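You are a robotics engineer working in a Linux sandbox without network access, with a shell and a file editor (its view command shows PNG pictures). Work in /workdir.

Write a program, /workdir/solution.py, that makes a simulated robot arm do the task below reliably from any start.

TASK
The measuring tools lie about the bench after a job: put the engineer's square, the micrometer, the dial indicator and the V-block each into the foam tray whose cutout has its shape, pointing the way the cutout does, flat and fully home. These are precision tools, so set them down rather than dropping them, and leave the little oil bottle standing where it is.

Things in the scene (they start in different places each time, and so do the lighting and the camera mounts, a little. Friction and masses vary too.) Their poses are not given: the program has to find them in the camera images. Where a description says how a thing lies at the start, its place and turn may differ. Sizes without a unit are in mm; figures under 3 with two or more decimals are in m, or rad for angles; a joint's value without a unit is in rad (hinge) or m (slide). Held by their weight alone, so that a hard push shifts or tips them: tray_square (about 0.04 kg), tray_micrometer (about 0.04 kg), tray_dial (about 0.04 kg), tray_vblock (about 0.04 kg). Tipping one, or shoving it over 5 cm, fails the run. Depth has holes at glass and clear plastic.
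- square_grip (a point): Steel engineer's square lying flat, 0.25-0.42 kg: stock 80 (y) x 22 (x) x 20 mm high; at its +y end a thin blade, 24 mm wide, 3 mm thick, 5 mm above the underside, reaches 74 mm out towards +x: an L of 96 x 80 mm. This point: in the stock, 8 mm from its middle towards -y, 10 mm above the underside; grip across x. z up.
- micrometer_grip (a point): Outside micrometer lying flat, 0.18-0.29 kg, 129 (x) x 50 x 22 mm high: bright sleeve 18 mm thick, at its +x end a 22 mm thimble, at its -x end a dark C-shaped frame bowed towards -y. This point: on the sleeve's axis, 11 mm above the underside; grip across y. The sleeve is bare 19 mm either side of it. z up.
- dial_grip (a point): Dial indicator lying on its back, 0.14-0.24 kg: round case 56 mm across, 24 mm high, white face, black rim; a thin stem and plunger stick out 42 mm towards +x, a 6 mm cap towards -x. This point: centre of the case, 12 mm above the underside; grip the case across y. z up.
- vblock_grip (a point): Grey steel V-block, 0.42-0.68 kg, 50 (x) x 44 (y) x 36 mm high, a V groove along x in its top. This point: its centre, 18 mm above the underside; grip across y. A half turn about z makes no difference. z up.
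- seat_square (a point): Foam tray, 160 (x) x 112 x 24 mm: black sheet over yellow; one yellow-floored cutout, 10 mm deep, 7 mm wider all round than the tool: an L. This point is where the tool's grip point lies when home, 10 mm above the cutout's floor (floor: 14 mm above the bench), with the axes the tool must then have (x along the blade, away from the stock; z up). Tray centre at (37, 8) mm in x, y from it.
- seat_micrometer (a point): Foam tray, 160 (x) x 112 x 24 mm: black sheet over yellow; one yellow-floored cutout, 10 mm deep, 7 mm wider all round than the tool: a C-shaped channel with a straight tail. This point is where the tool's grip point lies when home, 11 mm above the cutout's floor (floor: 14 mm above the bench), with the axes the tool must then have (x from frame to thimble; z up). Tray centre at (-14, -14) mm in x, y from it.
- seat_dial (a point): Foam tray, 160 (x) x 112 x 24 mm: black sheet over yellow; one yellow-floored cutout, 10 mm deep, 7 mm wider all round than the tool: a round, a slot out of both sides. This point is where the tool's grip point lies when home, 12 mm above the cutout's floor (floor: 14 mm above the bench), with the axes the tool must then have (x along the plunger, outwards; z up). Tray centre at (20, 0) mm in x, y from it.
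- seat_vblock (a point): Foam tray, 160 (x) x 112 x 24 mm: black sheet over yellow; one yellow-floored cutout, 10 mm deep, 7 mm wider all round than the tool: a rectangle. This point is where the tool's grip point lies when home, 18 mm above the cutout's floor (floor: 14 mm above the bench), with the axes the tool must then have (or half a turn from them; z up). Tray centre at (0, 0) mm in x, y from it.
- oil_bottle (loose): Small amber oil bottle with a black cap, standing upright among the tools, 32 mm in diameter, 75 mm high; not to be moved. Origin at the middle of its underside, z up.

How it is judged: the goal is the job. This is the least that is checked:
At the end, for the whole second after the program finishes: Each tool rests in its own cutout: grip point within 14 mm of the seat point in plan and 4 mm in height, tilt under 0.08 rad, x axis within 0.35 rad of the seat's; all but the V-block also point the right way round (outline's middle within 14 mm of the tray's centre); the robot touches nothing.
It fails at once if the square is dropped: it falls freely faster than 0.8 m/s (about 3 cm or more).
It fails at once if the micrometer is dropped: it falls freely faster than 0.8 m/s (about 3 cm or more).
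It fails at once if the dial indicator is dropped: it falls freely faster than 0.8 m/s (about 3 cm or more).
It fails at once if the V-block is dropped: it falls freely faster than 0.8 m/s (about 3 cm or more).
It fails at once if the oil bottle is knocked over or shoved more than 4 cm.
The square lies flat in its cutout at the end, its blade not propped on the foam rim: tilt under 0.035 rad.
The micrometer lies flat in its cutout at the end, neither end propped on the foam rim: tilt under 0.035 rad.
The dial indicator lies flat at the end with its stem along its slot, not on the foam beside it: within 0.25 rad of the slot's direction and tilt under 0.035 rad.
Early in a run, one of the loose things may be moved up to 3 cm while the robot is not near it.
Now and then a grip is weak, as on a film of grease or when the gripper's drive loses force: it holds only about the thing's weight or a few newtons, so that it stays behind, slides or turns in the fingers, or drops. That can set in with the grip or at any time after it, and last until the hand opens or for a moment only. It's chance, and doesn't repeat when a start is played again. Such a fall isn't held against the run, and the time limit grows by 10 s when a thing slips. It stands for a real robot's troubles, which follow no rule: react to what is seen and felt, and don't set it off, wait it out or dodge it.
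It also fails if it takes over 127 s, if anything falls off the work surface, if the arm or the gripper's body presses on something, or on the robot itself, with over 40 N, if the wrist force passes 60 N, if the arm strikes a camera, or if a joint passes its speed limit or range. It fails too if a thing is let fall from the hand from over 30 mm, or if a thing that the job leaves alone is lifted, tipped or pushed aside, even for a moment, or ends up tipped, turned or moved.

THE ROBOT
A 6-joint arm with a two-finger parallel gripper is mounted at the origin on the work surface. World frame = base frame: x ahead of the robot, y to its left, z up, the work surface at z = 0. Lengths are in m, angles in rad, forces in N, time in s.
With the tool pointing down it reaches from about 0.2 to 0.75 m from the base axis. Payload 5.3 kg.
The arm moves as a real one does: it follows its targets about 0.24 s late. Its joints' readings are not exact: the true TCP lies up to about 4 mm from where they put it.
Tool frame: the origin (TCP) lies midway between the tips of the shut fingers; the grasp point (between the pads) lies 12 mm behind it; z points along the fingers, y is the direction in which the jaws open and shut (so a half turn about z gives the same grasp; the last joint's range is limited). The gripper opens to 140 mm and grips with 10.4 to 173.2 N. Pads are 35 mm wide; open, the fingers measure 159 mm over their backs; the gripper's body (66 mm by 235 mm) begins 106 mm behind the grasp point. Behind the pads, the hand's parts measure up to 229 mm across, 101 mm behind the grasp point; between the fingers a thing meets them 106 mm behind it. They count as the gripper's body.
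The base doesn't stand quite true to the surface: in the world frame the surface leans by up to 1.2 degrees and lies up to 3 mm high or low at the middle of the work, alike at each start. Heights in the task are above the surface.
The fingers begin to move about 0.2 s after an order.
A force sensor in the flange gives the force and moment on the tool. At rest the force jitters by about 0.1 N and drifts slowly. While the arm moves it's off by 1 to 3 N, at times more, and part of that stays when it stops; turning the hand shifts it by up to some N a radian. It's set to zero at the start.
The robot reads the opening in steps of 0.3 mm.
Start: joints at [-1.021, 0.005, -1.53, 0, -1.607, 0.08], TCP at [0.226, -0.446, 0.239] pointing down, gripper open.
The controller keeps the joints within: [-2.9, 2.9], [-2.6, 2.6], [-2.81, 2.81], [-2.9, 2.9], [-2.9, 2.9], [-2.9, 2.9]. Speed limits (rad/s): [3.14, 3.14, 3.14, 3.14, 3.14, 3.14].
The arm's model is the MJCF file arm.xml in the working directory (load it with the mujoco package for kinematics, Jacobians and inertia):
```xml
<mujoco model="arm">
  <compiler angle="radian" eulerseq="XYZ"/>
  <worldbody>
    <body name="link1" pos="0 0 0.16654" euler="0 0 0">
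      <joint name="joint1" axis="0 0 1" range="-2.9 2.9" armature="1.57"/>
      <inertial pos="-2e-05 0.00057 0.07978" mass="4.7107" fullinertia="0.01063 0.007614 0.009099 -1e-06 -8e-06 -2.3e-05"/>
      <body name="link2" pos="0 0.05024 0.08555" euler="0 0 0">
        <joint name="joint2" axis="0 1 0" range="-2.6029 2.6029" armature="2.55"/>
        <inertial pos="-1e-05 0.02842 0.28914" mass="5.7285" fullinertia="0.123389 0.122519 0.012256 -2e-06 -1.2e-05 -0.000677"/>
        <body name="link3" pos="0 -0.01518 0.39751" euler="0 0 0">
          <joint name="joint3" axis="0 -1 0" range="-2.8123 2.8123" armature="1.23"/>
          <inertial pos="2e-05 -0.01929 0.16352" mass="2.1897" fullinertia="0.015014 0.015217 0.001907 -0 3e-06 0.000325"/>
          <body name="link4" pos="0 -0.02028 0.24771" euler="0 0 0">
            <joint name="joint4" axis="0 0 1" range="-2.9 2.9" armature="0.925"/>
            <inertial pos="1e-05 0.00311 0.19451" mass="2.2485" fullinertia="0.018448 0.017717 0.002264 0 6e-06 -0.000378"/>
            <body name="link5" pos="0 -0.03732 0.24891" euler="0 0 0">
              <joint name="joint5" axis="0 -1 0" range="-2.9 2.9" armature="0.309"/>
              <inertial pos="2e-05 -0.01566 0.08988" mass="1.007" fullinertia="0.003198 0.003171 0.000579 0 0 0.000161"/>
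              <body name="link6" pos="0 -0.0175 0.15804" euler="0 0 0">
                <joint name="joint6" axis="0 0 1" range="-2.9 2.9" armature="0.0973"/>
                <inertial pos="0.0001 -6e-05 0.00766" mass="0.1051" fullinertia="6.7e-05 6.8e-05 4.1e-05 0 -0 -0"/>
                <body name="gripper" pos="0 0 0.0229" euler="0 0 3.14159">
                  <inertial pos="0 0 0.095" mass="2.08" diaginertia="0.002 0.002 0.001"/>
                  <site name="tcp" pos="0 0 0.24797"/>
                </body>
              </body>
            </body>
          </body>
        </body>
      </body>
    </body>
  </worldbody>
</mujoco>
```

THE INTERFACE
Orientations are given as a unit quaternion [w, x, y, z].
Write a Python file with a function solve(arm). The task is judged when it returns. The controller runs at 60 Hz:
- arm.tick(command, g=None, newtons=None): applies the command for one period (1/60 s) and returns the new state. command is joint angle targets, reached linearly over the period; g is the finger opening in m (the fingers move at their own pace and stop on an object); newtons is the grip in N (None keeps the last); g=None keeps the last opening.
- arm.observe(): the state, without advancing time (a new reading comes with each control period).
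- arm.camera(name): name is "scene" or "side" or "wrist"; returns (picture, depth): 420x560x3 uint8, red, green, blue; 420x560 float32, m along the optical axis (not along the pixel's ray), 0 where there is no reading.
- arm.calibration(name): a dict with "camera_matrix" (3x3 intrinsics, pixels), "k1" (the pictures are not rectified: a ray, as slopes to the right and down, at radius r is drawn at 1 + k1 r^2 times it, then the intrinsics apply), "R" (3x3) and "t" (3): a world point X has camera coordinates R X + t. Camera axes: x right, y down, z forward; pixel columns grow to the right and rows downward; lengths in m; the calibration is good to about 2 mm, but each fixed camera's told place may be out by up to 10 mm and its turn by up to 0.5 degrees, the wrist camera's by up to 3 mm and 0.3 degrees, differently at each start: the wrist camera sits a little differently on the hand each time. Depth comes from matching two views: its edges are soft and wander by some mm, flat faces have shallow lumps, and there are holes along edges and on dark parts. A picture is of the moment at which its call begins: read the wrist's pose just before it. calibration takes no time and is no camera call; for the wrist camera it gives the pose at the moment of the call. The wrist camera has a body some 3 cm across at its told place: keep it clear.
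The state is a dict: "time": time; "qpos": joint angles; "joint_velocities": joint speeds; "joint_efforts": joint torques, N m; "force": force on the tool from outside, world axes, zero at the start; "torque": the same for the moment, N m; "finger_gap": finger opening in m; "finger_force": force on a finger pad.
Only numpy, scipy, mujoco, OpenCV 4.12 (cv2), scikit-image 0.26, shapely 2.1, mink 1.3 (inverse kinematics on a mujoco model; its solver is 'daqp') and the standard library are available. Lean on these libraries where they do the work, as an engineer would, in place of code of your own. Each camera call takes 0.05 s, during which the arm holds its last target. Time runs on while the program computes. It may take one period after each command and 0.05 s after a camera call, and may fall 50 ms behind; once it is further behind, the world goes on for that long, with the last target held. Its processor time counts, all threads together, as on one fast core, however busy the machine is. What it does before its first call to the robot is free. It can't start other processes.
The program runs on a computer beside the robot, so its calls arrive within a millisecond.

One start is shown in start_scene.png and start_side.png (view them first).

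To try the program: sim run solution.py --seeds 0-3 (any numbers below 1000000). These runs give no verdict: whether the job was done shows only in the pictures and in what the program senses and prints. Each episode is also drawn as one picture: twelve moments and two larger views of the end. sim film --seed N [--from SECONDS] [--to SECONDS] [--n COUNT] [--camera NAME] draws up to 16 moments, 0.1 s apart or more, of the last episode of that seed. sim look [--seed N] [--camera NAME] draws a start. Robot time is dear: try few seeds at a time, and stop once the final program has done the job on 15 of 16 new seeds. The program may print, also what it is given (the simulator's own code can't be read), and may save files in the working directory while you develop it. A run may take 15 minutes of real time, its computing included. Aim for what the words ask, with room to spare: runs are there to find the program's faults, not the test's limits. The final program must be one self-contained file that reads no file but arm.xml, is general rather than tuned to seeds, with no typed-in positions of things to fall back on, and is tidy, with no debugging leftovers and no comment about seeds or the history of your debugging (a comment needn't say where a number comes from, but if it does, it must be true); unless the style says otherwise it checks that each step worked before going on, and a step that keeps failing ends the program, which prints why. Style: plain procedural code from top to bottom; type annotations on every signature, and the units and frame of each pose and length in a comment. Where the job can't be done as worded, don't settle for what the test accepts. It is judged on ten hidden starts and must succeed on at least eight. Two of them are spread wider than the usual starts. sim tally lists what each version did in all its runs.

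View /workdir/start_scene.png

View /workdir/start_side.png

```bash
cd /workdir; ls -la; sim --help; nproc; python -V
```

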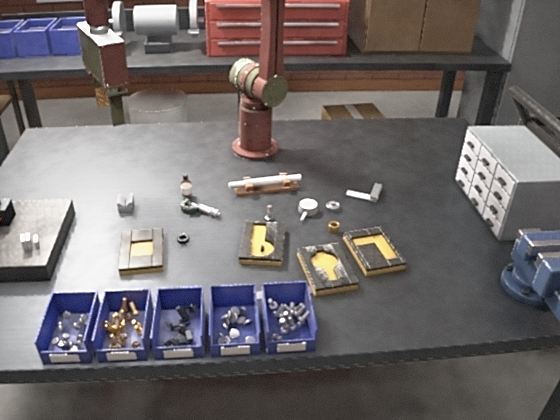

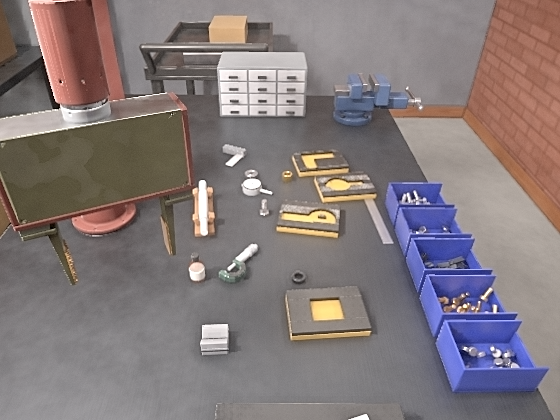

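```text
total 696
drwxr-xr-x  3 agent agent   4096 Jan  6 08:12 .
drwxr-xr-x 23 root  root    4096 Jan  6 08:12 ..
-rw-r--r--  1 agent agent   2087 Jan  1  1970 arm.xml
drwxr-xr-x  2 agent agent   4096 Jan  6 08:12 pics
-rw-r--r--  1 agent agent 359150 Jan  1  1970 start_scene.png
-rw-r--r--  1 agent agent 332749 Jan  1  1970 start_side.png
usage: sim [-h] {run,look,film,tally} ...

positional arguments:
  {run,look,film,tally}

options:
  -h, --help            show this help message and exit
4
Python 3.13.15
```

```bash
cd /workdir; sim run --help; sim look --help; sim film --help; sim tally; for s in 1 2 3; do sim look --seed $s; done; ls pics
```

```text
usage: sim run [-h] [--seeds SEEDS] [--film] program

positional arguments:
  program

options:
  -h, --help     show this help message and exit
  --seeds SEEDS
  --film
usage: sim look [-h] [--seed SEED] [--camera CAMERA]

options:
  -h, --help       show this help message and exit
  --seed SEED
  --camera CAMERA
usage: sim film [-h] [--seed SEED] [--from START] [--to STOP] [--n N]
                [--camera CAMERA]

options:
  -h, --help       show this help message and exit
  --seed SEED
  --from START
  --to STOP
  --n N
  --camera CAMERA
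no runs yet
picture: /workdir/pics/look_1.png
picture: /workdir/pics/look_2.png
picture: /workdir/pics/look_3.png
look_1.png
look_2.png
look_3.png
```

View /workdir/pics/look_1.png

View /workdir/pics/look_2.png

View /workdir/pics/look_3.png

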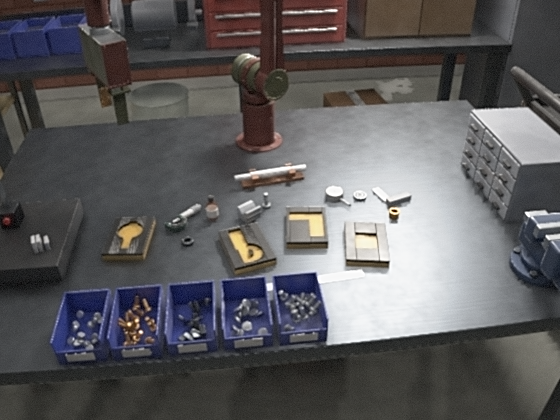

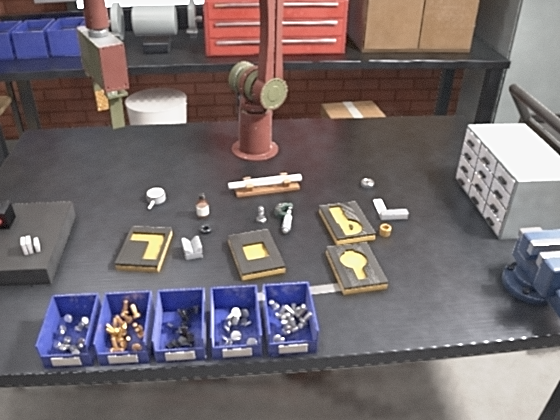

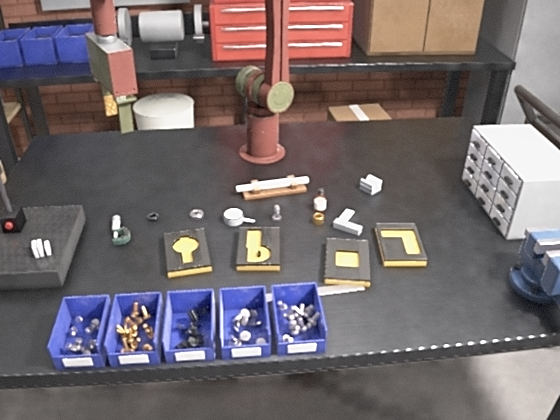

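```bash
cd /workdir; mkdir -p dev data; cat > dev/probe.py <<'E'
import numpy as np, mujoco, pickle, time
from scipy.spatial.transform import Rotation as Rot
M=mujoco.MjModel.from_xml_path('arm.xml'); D=mujoco.MjData(M)
def fk(q):
    D.qpos[:]=q; mujoco.mj_kinematics(M,D); mujoco.mj_comPos(M,D)
    return D.site_xpos[0].copy(), D.site_xmat[0].reshape(3,3).copy()
def solve(arm):
    np.set_printoptions(precision=4,suppress=True)
    s=arm.observe(); print(s); p,R=fk(s['qpos']); print(p,R)
    out={}
    for n in ['scene','side','wrist']:
        c=arm.calibration(n); print(n,c, -c['R'].T@c['t']); out[n]=(c,*arm.camera(n))
    print('cam in tool',R.T@(-c['R'].T@c['t']-p), R.T@c['R'].T)
    pickle.dump(out,open('data/probe.pkl','wb'))
E
sim run dev/probe.py --seeds 0; python -c "
import pickle,cv2,numpy as np
o=pickle.load(open('data/probe.pkl','rb'))
r=[]
for n in o:
    c,i,d=o[n]; dd=cv2.applyColorMap(np.clip(d/np.percentile(d,90)*255,0,255).astype('u1'),cv2.COLORMAP_TURBO); r.append(np.hstack([i[...,::-1],dd]))
cv2.imwrite('pics/t.png',np.vstack(r))"
```

View /workdir/pics/t.png

```text
seed 0: ran (1.45 s)
  peaks (forces smoothed over 0.04 s; joint_speed as a share of its limit): {'wrist_N': 0.05, 'joint_speed': 0.0}
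  printed:
    {'time': 0.0, 'qpos': array([-1.0208,  0.0056, -1.5302,  0.0002, -1.6067,  0.0802]), 'joint_velocities': array([ 0.002 , -0.0011, -0.004 , -0.0014, -0.0024,  0.0004]), 'joint_efforts': array([ -0.0282, -31.5699,  28.4373,  -1.6434,   0.103 ,   0.0054]), 'force': array([0., 0., 0.]), 'torque': array([-0.    , -0.0004,  0.0003]), 'finger_force': 0.0, 'finger_gap': 0.140238}
    [ 0.2263 -0.4456  0.238 ] [[ 0.4527 -0.8917 -0.0004]
     [-0.8917 -0.4527  0.0009]
     [-0.001  -0.0001 -1.    ]]
    scene {'camera_matrix': array([[522.1975,   0.    , 276.0008],
           [  0.    , 522.1975, 210.5593],
           [  0.    ,   0.    ,   1.    ]]), 'k1': -0.1180012057481686, 'R': array([[ 0.1102,  0.9936,  0.0244],
           [ 0.5553, -0.0412, -0.8306],
           [-0.8243,  0.105 , -0.5563]]), 't': array([-0.0668, -0.2165,  1.9118])} [ 1.7035 -0.1434  0.8852]
    side {'camera_matrix': array([[425.7878,   0.    , 274.2036],
           [  0.    , 425.7878, 204.0272],
           [  0.    ,   0.    ,   1.    ]]), 'k1': -0.03303572836333882, 'R': array([[ 0.9992, -0.0286, -0.0267],
           [-0.0383, -0.5672, -0.8227],
           [ 0.0084,  0.8231, -0.5678]]), 't': array([-0.4748,  0.0671,  1.1671])} [ 0.4673 -0.9362  0.7053]
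    wrist {'camera_matrix': array([[457.8633,   0.    , 280.3695],
           [  0.    , 457.8633, 206.4937],
           [  0.    ,   0.    ,   1.    ]]), 'k1': 0.01881298317153319, 'R': array([[-0.8916, -0.4528,  0.0008],
           [-0.4358,  0.8584,  0.2705],
           [-0.1232,  0.2409, -0.9627]]), 't': array([0.0099, 0.4464, 0.5877])} [ 0.2757 -0.5203  0.445 ]
    cam in tool [ 0.0889 -0.0102 -0.2071] [[ 0.0001 -0.963  -0.2696]
     [ 1.     -0.0001  0.0009]
     [-0.0009 -0.2696  0.963 ]]
1 run
```

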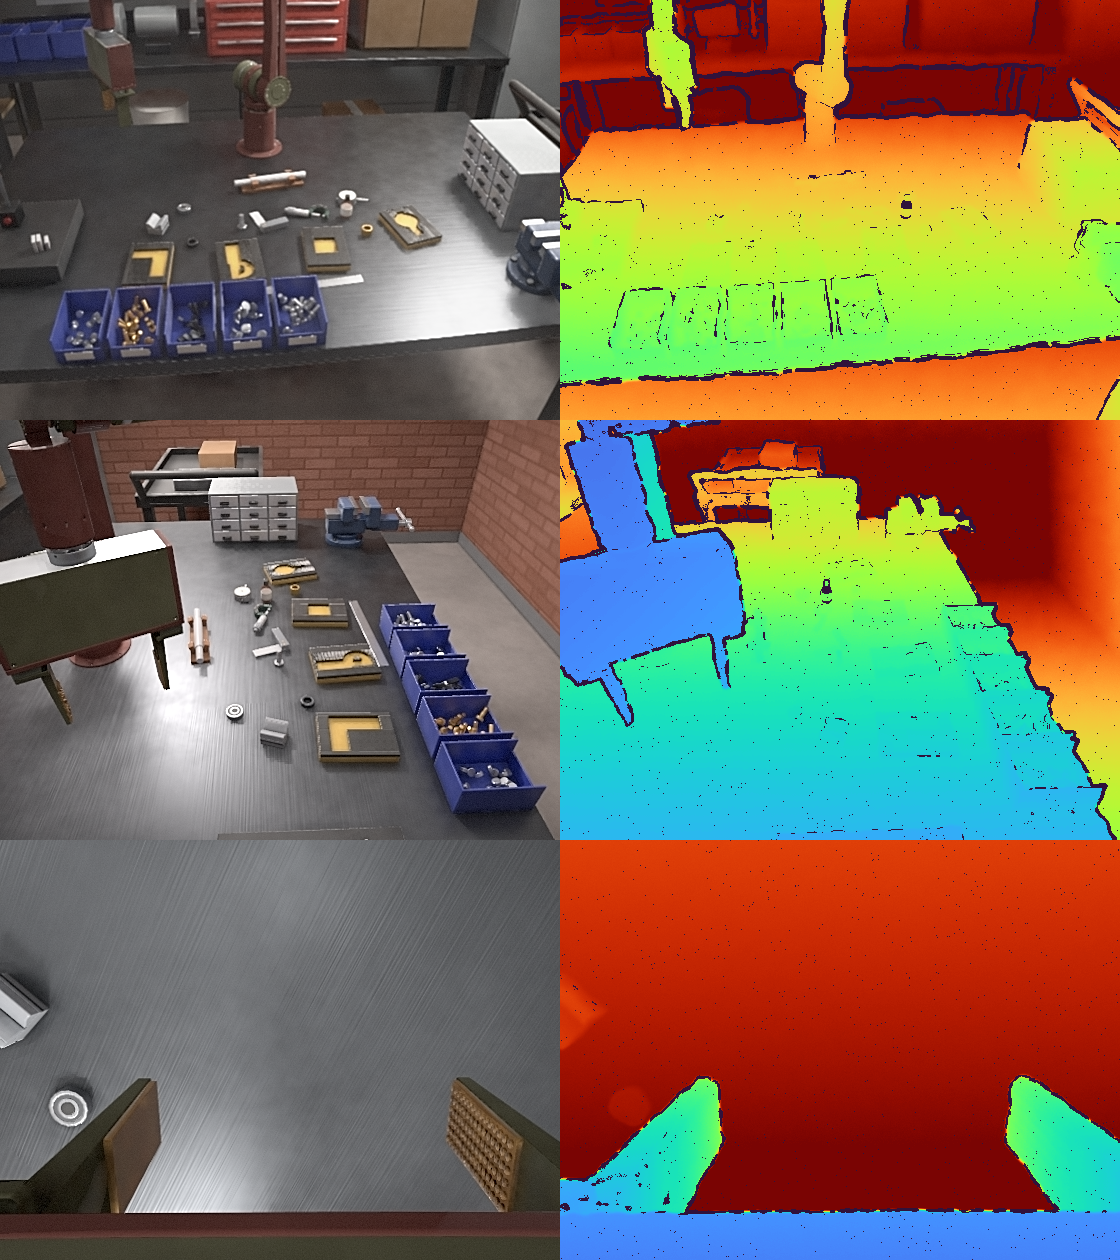

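```bash
cd /workdir; cat > dev/probe2.py <<'E'
import numpy as np, mujoco, pickle, time, mink, glob
from scipy.spatial.transform import Rotation as Rot
M=mujoco.MjModel.from_xml_path('arm.xml'); C=mink.Configuration(M)
T=mink.FrameTask('tcp','site',1.0,1.0)
def fk(q):
    C.update(q); t=C.get_transform_frame_to_world('tcp','site'); return t.translation(), t.rotation().as_matrix()
def down(yaw): return Rot.from_euler('z',yaw).as_matrix()@np.diag([1,-1,-1.])
def ik(p,yaw,q):
    C.update(q); T.set_target(mink.SE3.from_rotation_and_translation(mink.SO3.from_matrix(down(yaw)),np.array(p,float)))
    for i in range(30):
        v=mink.solve_ik(C,[T],1.0,'daqp',1e-6); C.integrate_inplace(v,1.0)
        if np.abs(v).max()<1e-5: break
    return C.q.copy()
def solve(arm):
    np.set_printoptions(precision=4,suppress=True)
    s=arm.observe(); q=s['qpos'].copy(); p,R=fk(q); yaw=np.arctan2(R[1,0],R[0,0]); log=[]; views=[]
    def snap(n='wrist'):
        s=arm.observe(); c=arm.calibration(n); views.append((n,s,c,*arm.camera(n)))
    def move(p1,y1,dur,g=None):
        nonlocal p,yaw,q
        n=int(dur*60); p1=np.array(p1)
        for i in range(1,n+1):
            u=i/n; u=u**3*(10-15*u+6*u*u); q=ik(p+(p1-p)*u,yaw+(y1-yaw)*u,q); log.append((q,arm.tick(q,g)))
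        p,yaw=p1,y1
        for i in range(36): log.append((q,arm.tick(q,g)))
    snap('scene'); snap('side')
    t=time.process_time()
    for y in [-.33,-.11,.11,.33]:
        move([.47,y,.24],0,1.3); snap()
    print(time.process_time()-t)
    for y in [.33,.11,-.11,-.33]:
        move([.40,y,.12],0,1.3); snap()
    for g in [.08,.04,.02,0]:
        move(p,0,.5,g); snap()
    pickle.dump((views,log),open('data/s%d.pkl'%len(glob.glob('data/s*.pkl')),'wb'))
E
sim run dev/probe2.py --seeds 0; sim run dev/probe2.py --seeds 1;  python -c "
import pickle,cv2,numpy as np
for k in (0,1):
  v,l=pickle.load(open(f'data/s{k}.pkl','rb'))
  r=[x[3][...,::-1] for x in v[2:]]
  cv2.imwrite(f'pics/t{k}.png',np.vstack([np.hstack(r[i:i+3]) for i in (0,3,6,9)]))"
```

View /workdir/pics/t0.png

View /workdir/pics/t1.png

```text
seed 0: ran (21.6 s)
  peaks (forces smoothed over 0.04 s; joint_speed as a share of its limit): {'wrist_N': 1.93, 'joint_speed': 0.26}
  printed:
    0.344350081
seed 0 drawn, picture: /workdir/pics/film_2_0.png
1 run
seed 1: ran (21.6 s)
  peaks (forces smoothed over 0.04 s; joint_speed as a share of its limit): {'wrist_N': 1.94, 'joint_speed': 0.26}
  printed:
    0.384377027
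seed 1 drawn, picture: /workdir/pics/film_3_1.png
1 run
```

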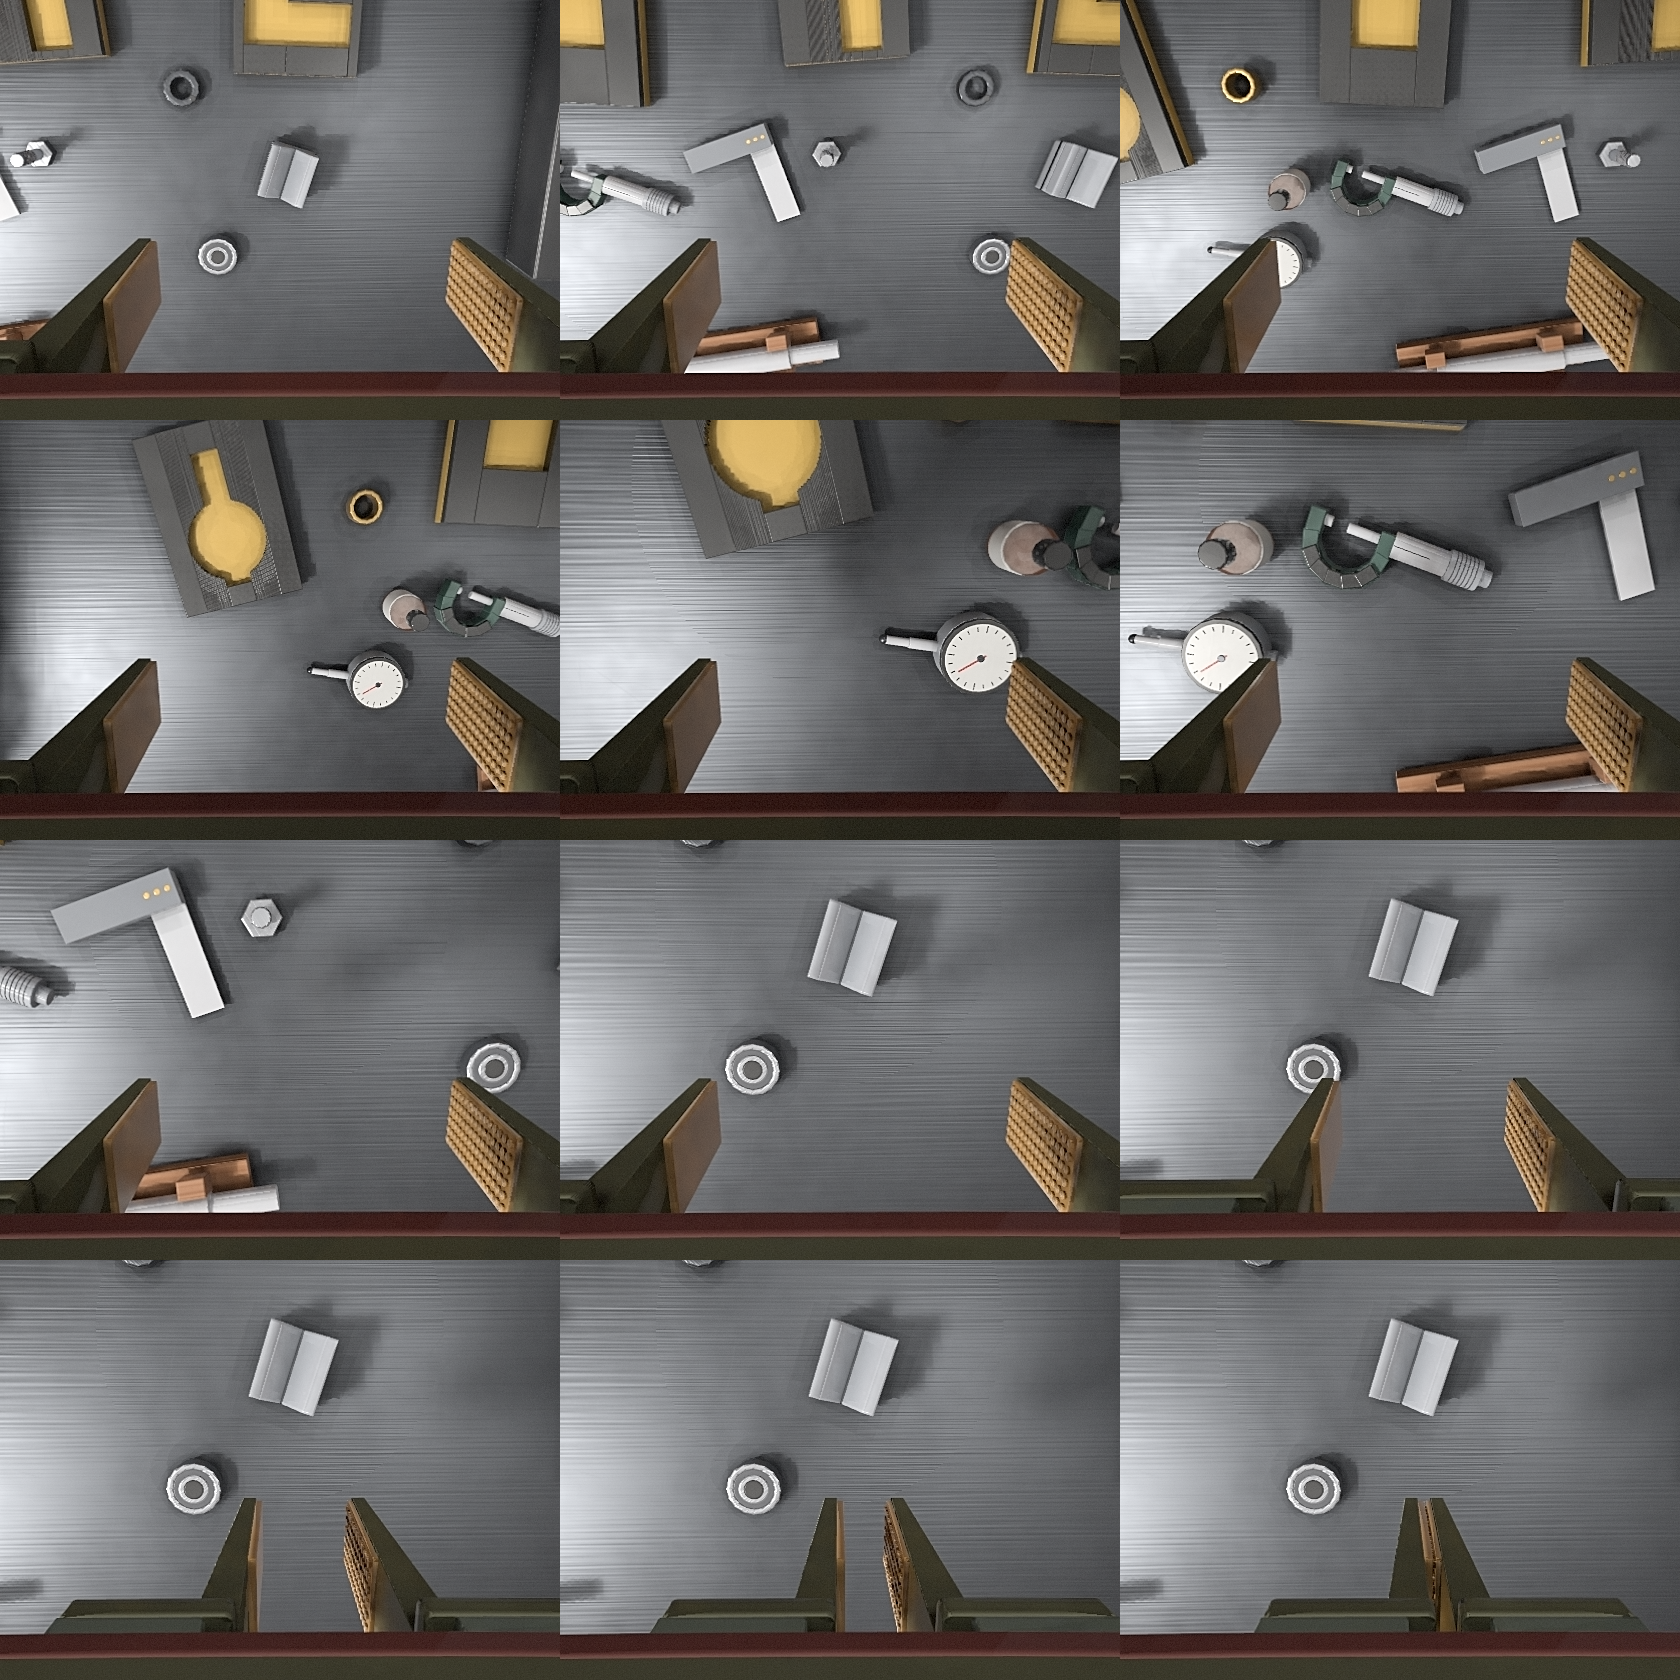

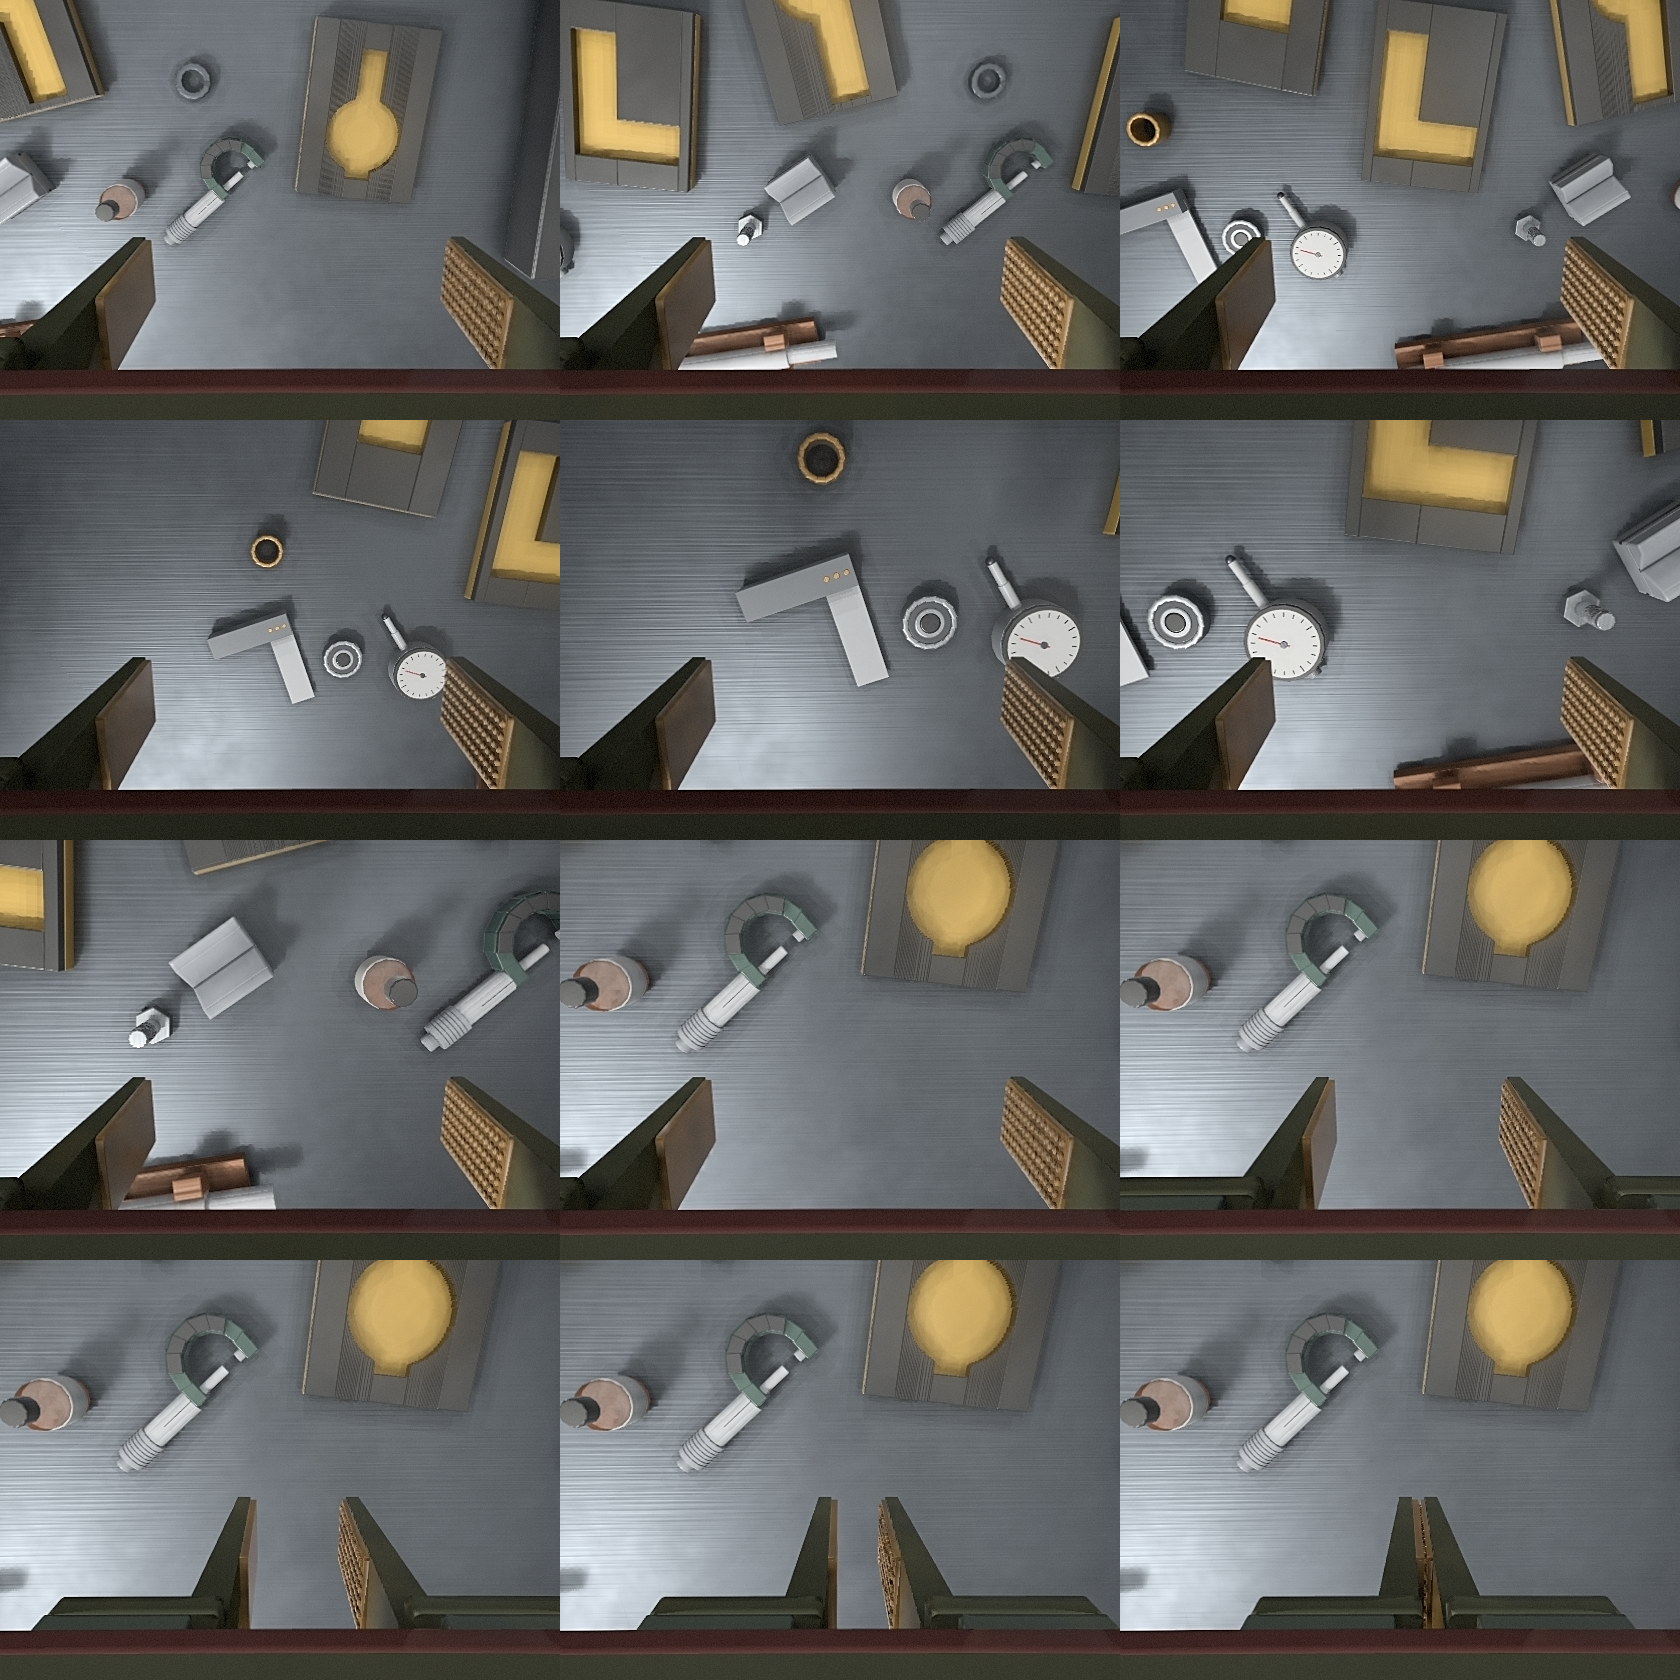

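```bash
cd /workdir; cat > dev/an.py <<'E'
import pickle,cv2,numpy as np,sys
sys.path.insert(0,'dev')
from probe2 import fk
np.set_printoptions(precision=4,suppress=True,linewidth=150)
def rays(c):
    K=c['camera_matrix']; u,v=np.meshgrid(np.arange(560),np.arange(420))
    d=np.stack([(u-K[0,2])/K[0,0],(v-K[1,2])/K[1,1]],-1); x=d.copy()
    for i in range(8): x=d/(1+c['k1']*(x**2).sum(-1,keepdims=True))
    return np.concatenate([x,np.ones((420,560,1))],-1)
def cloud(c,d): return (rays(c)*d[...,None]-c['t'])@c['R']
if __name__=='__main__':
  for k in (0,1):
    v,l=pickle.load(open(f'data/s{k}.pkl','rb')); ims=[]
    for n,s,c,i,d in v[:11]:
        P=cloud(c,d); m=(d>0)&(abs(P[...,2])<.02)&(P[...,0]>.2)&(P[...,0]<.75)&(abs(P[...,1])<.5)
        A=np.stack([P[...,0]-.45,P[...,1],np.ones(d.shape)],-1)
        for th in (.01,.005,.003,.002,.002):
            w=np.linalg.lstsq(A[m],P[m][:,2],rcond=None)[0]; h=P[...,2]-A@w; m=(d>0)&(abs(h)<th)
        p,R=fk(s['qpos'])
        print(n,w,h[m].std(),'z under',w@[p[0]-.45,p[1],1],p, R.T@(-c['R'].T@c['t']-p),s['finger_gap'],s['force'])
        im=cv2.applyColorMap(np.clip((h+.005)/.045*255,0,255).astype('u1'),cv2.COLORMAP_TURBO); im[d==0]=0; ims.append(im)
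    cv2.imwrite(f'pics/t{k}.png',np.vstack([np.hstack(ims[i:i+3]) for i in (2,5,8)]))
  a=np.array([fk(q)[0] for q,s in l]); b=np.array([fk(s['qpos'])[0] for q,s in l])
  for i in range(114,235,4): print(i,a[i],(b[i]-a[i])*1000,l[i][1]['force'],l[i][1]['time'])
  print(np.array([s['finger_gap'] for q,s in l[8*114:8*114+66:3]]))
E
python dev/an.py
```

View /workdir/pics/t1.png

```text
scene [-0.0145  0.0222  0.0108] 0.001120748611509399 z under 0.004142093205387809 [ 0.2263 -0.4456  0.238 ] [ 0.3988 -1.454  -0.6474] 0.140238 [0. 0. 0.]
side [-0.0176  0.02   -0.0047] 0.0010738197414613124 z under -0.009646361366082795 [ 0.2263 -0.4456  0.238 ] [ 0.5461  0.0072 -0.4678] 0.140238 [-0.003  -0.0031  0.0471]
wrist [-0.01    0.0202  0.0004] 0.0008214559909333598 z under -0.006493708157451213 [ 0.4698 -0.3302  0.24  ] [ 0.0889 -0.0102 -0.2071] 0.140238 [-5.8614 -2.2152 -0.2198]
wrist [-0.0104  0.0211 -0.0002] 0.0008212952108286333 z under -0.0027138087966420183 [ 0.4699 -0.1102  0.24  ] [ 0.0889 -0.0102 -0.2071] 0.140238 [-5.9772 -2.4492 -0.3939]
wrist [-0.011   0.0218 -0.0013] 0.0008197169382516954 z under 0.0008360104065095568 [0.4699 0.1097 0.2399] [ 0.0889 -0.0102 -0.2071] 0.140238 [-5.8624 -2.585  -0.1184]
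wrist [-0.0119  0.0219 -0.0028] 0.0008148162563813933 z under 0.0041944976459242864 [0.4701 0.3298 0.2401] [ 0.0889 -0.0103 -0.2071] 0.140238 [-5.2837 -2.2953 -0.3353]
wrist [-0.0122  0.022  -0.0027] 0.0007193223531945038 z under 0.0051375870194216595 [0.4001 0.3301 0.1202] [ 0.0889 -0.0102 -0.2071] 0.140238 [-5.5189 -2.2011  0.0818]
wrist [-0.0112  0.0218 -0.0011] 0.0007298183161366681 z under 0.0018192818455361652 [0.4002 0.1104 0.12  ] [ 0.0889 -0.0102 -0.2071] 0.140238 [-5.5027 -1.797  -0.1187]
wrist [-0.0104  0.0211  0.0001] 0.000727638504164652 z under -0.0017396698011048644 [ 0.3994 -0.1101  0.1199] [ 0.0889 -0.0102 -0.2071] 0.140238 [-6.1988 -1.745  -0.1685]
wrist [-0.01    0.02    0.0006] 0.00072636922685142 z under -0.005562169899164039 [ 0.4004 -0.3305  0.1201] [ 0.0889 -0.0102 -0.2071] 0.140238 [-5.5996 -2.0187 -0.3633]
wrist [-0.0102  0.02    0.0005] 0.0007285897978351449 z under -0.005540610246846898 [ 0.4001 -0.3299  0.12  ] [ 0.0889 -0.0102 -0.2071] 0.080136 [-5.9084 -1.5543 -0.1607]
scene [-0.0071  0.0178 -0.0066] 0.001127757264209931 z under -0.012967651851450606 [ 0.2263 -0.4456  0.238 ] [ 0.3727 -1.4514 -0.6446] 0.140238 [0. 0. 0.]
side [-0.0144  0.0147 -0.0038] 0.0010741172741559775 z under -0.007183902743155855 [ 0.2263 -0.4456  0.238 ] [ 0.5562 -0.0062 -0.4638] 0.140238 [-0.0117  0.0113  0.1747]
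wrist [-0.0102  0.0172 -0.0007] 0.0008198746437054754 z under -0.0065766223222613355 [ 0.4698 -0.3302  0.24  ] [ 0.0889 -0.0103 -0.2071] 0.140238 [1.1033 3.6644 0.1507]
wrist [-0.0106  0.018  -0.0006] 0.0008203618583389901 z under -0.002795398556869391 [ 0.4699 -0.1102  0.24  ] [ 0.0889 -0.0102 -0.2071] 0.140238 [ 1.6291  3.7862 -0.4795]
wrist [-0.0111  0.0186 -0.0011] 0.0008182314212030422 z under 0.0007632734515885288 [0.4699 0.1097 0.2399] [ 0.0889 -0.0103 -0.2071] 0.140238 [1.2005 3.5473 0.1263]
wrist [-0.0123  0.0189 -0.0019] 0.0008137458973443196 z under 0.004101305205259628 [0.4701 0.3299 0.2401] [ 0.0889 -0.0102 -0.2071] 0.140238 [1.6053 3.6956 0.1919]
wrist [-0.0125  0.0189 -0.0019] 0.0007240632343903195 z under 0.004955113449544808 [0.4001 0.3301 0.1202] [ 0.0889 -0.0103 -0.2071] 0.140238 [1.6717 3.9921 0.7783]
wrist [-0.0115  0.0187 -0.001 ] 0.0007265287200433642 z under 0.0016293061144793382 [0.4002 0.1104 0.12  ] [ 0.0889 -0.0102 -0.2071] 0.140238 [ 2.0236  4.4357 -0.0697]
wrist [-0.0106  0.0179 -0.0005] 0.0007273502310718409 z under -0.0019166499018321433 [ 0.3994 -0.1101  0.1199] [ 0.0889 -0.0102 -0.2071] 0.140238 [ 1.423   4.4288 -0.1969]
wrist [-0.0104  0.0169 -0.0006] 0.0007235617834445602 z under -0.005732983003484777 [ 0.4004 -0.3305  0.1201] [ 0.0889 -0.0102 -0.2071] 0.140238 [ 1.6564  4.3104 -0.3006]
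wrist [-0.0104  0.017  -0.0006] 0.0007270989275733192 z under -0.005711628371037716 [ 0.4001 -0.3299  0.12  ] [ 0.0889 -0.0102 -0.2071] 0.080136 [ 1.1149  4.1735 -0.1724]
114 [ 0.47 -0.33  0.24] [-0.1072 -0.1415 -0.0402] [0.8295 3.8141 0.0961] 2.0667
118 [ 0.47   -0.3295  0.24  ] [-0.0433 -0.6041 -0.0495] [0.9132 3.793  0.164 ] 2.1333
122 [ 0.47   -0.3272  0.24  ] [-0.0028 -2.8216 -0.0493] [ 1.0575  3.5514 -0.038 ] 2.2
126 [ 0.47   -0.3222  0.24  ] [ 0.1966 -7.5157 -0.0569] [1.1464 3.3817 0.2511] 2.2667
130 [ 0.47  -0.314  0.24 ] [  0.8255 -14.7949  -0.0536] [0.6485 3.1106 0.1042] 2.3333
134 [ 0.47   -0.3025  0.24  ] [  1.745  -24.0106  -0.3534] [2.0315 2.0848 0.7251] 2.4
138 [ 0.47   -0.2879  0.24  ] [  1.4161 -33.4166  -1.1947] [ 1.7897  1.5953 -0.4112] 2.4667
142 [ 0.47   -0.2706  0.24  ] [  0.5795 -42.5805  -1.5642] [ 1.3055  2.8436 -0.1994] 2.5333
146 [ 0.47   -0.2512  0.24  ] [ -0.3453 -50.9182  -1.4325] [ 1.2041  2.7886 -0.0232] 2.6
150 [ 0.47   -0.2306  0.24  ] [ -1.1537 -57.8722  -1.0149] [1.4761 2.5354 1.1059] 2.6667
154 [ 0.47   -0.2094  0.24  ] [ -1.1403 -63.3267  -0.6024] [1.2221 2.0338 0.5987] 2.7333
158 [ 0.47   -0.1888  0.24  ] [ -0.7841 -66.5679  -0.2878] [1.3859 2.5846 1.1476] 2.8
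162 [ 0.47   -0.1694  0.24  ] [ -0.5558 -67.1096  -0.0565] [ 1.8527  4.0945 -0.0984] 2.8667
166 [ 0.47   -0.1521  0.24  ] [ -0.4108 -64.9612   0.1044] [0.9051 3.5951 1.0434] 2.9333
170 [ 0.47   -0.1375  0.24  ] [ -0.3579 -60.2664   0.2115] [ 0.6178  3.511  -0.2144] 3.0
174 [ 0.47  -0.126  0.24 ] [ -0.4228 -53.3459   0.2818] [ 0.8847  4.1412 -0.3139] 3.0667
178 [ 0.47   -0.1178  0.24  ] [ -0.5793 -44.7001   0.319 ] [0.8614 4.6509 0.6952] 3.1333
182 [ 0.47   -0.1128  0.24  ] [ -0.8258 -35.0505   0.3224] [ 2.7143  4.8009 -0.9655] 3.2
186 [ 0.47   -0.1105  0.24  ] [ -1.1046 -25.2881   0.3163] [ 1.64    5.1092 -0.5828] 3.2667
190 [ 0.47 -0.11  0.24] [ -1.4016 -16.522    0.2834] [ 0.4618  5.1029 -0.6673] 3.3333
194 [ 0.47 -0.11  0.24] [ -0.8788 -10.1386   0.1914] [1.8353 4.2432 0.298 ] 3.4
198 [ 0.47 -0.11  0.24] [-0.5874 -6.0074  0.1059] [1.7024 4.3593 0.2076] 3.4667
202 [ 0.47 -0.11  0.24] [-0.4744 -3.5025  0.0399] [ 1.1695  4.3825 -0.3518] 3.5333
206 [ 0.47 -0.11  0.24] [-0.3838 -2.0443 -0.0115] [ 1.9648  4.064  -0.757 ] 3.6
210 [ 0.47 -0.11  0.24] [-0.3233 -1.225  -0.0321] [ 1.613   3.9802 -0.4596] 3.6667
214 [ 0.47 -0.11  0.24] [-0.2633 -0.7646 -0.0371] [ 1.6972  3.8183 -0.4595] 3.7333
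218 [ 0.47 -0.11  0.24] [-0.2169 -0.4966 -0.0448] [ 1.8841  3.9152 -0.5519] 3.8
222 [ 0.47 -0.11  0.24] [-0.1785 -0.3377 -0.0384] [ 1.5807  3.9907 -0.7304] 3.8667
226 [ 0.47 -0.11  0.24] [-0.1305 -0.2167 -0.0279] [ 1.4236  3.9715 -0.3608] 3.9333
230 [ 0.47   -0.1099  0.24  ] [-0.0847 -0.2149 -0.0202] [ 1.4216  3.9736 -0.482 ] 4.05
234 [ 0.47   -0.1086  0.24  ] [-0.0608 -1.4254 -0.0129] [ 1.5828  3.9081 -0.3113] 4.1167
[0.1402 0.1402 0.1402 0.1402 0.1393 0.1301 0.1173 0.103  0.0894 0.0833 0.0811 0.0805 0.0801 0.0801 0.0801 0.0801 0.0801 0.0801 0.0801 0.0801 0.0801
 0.0801]
```

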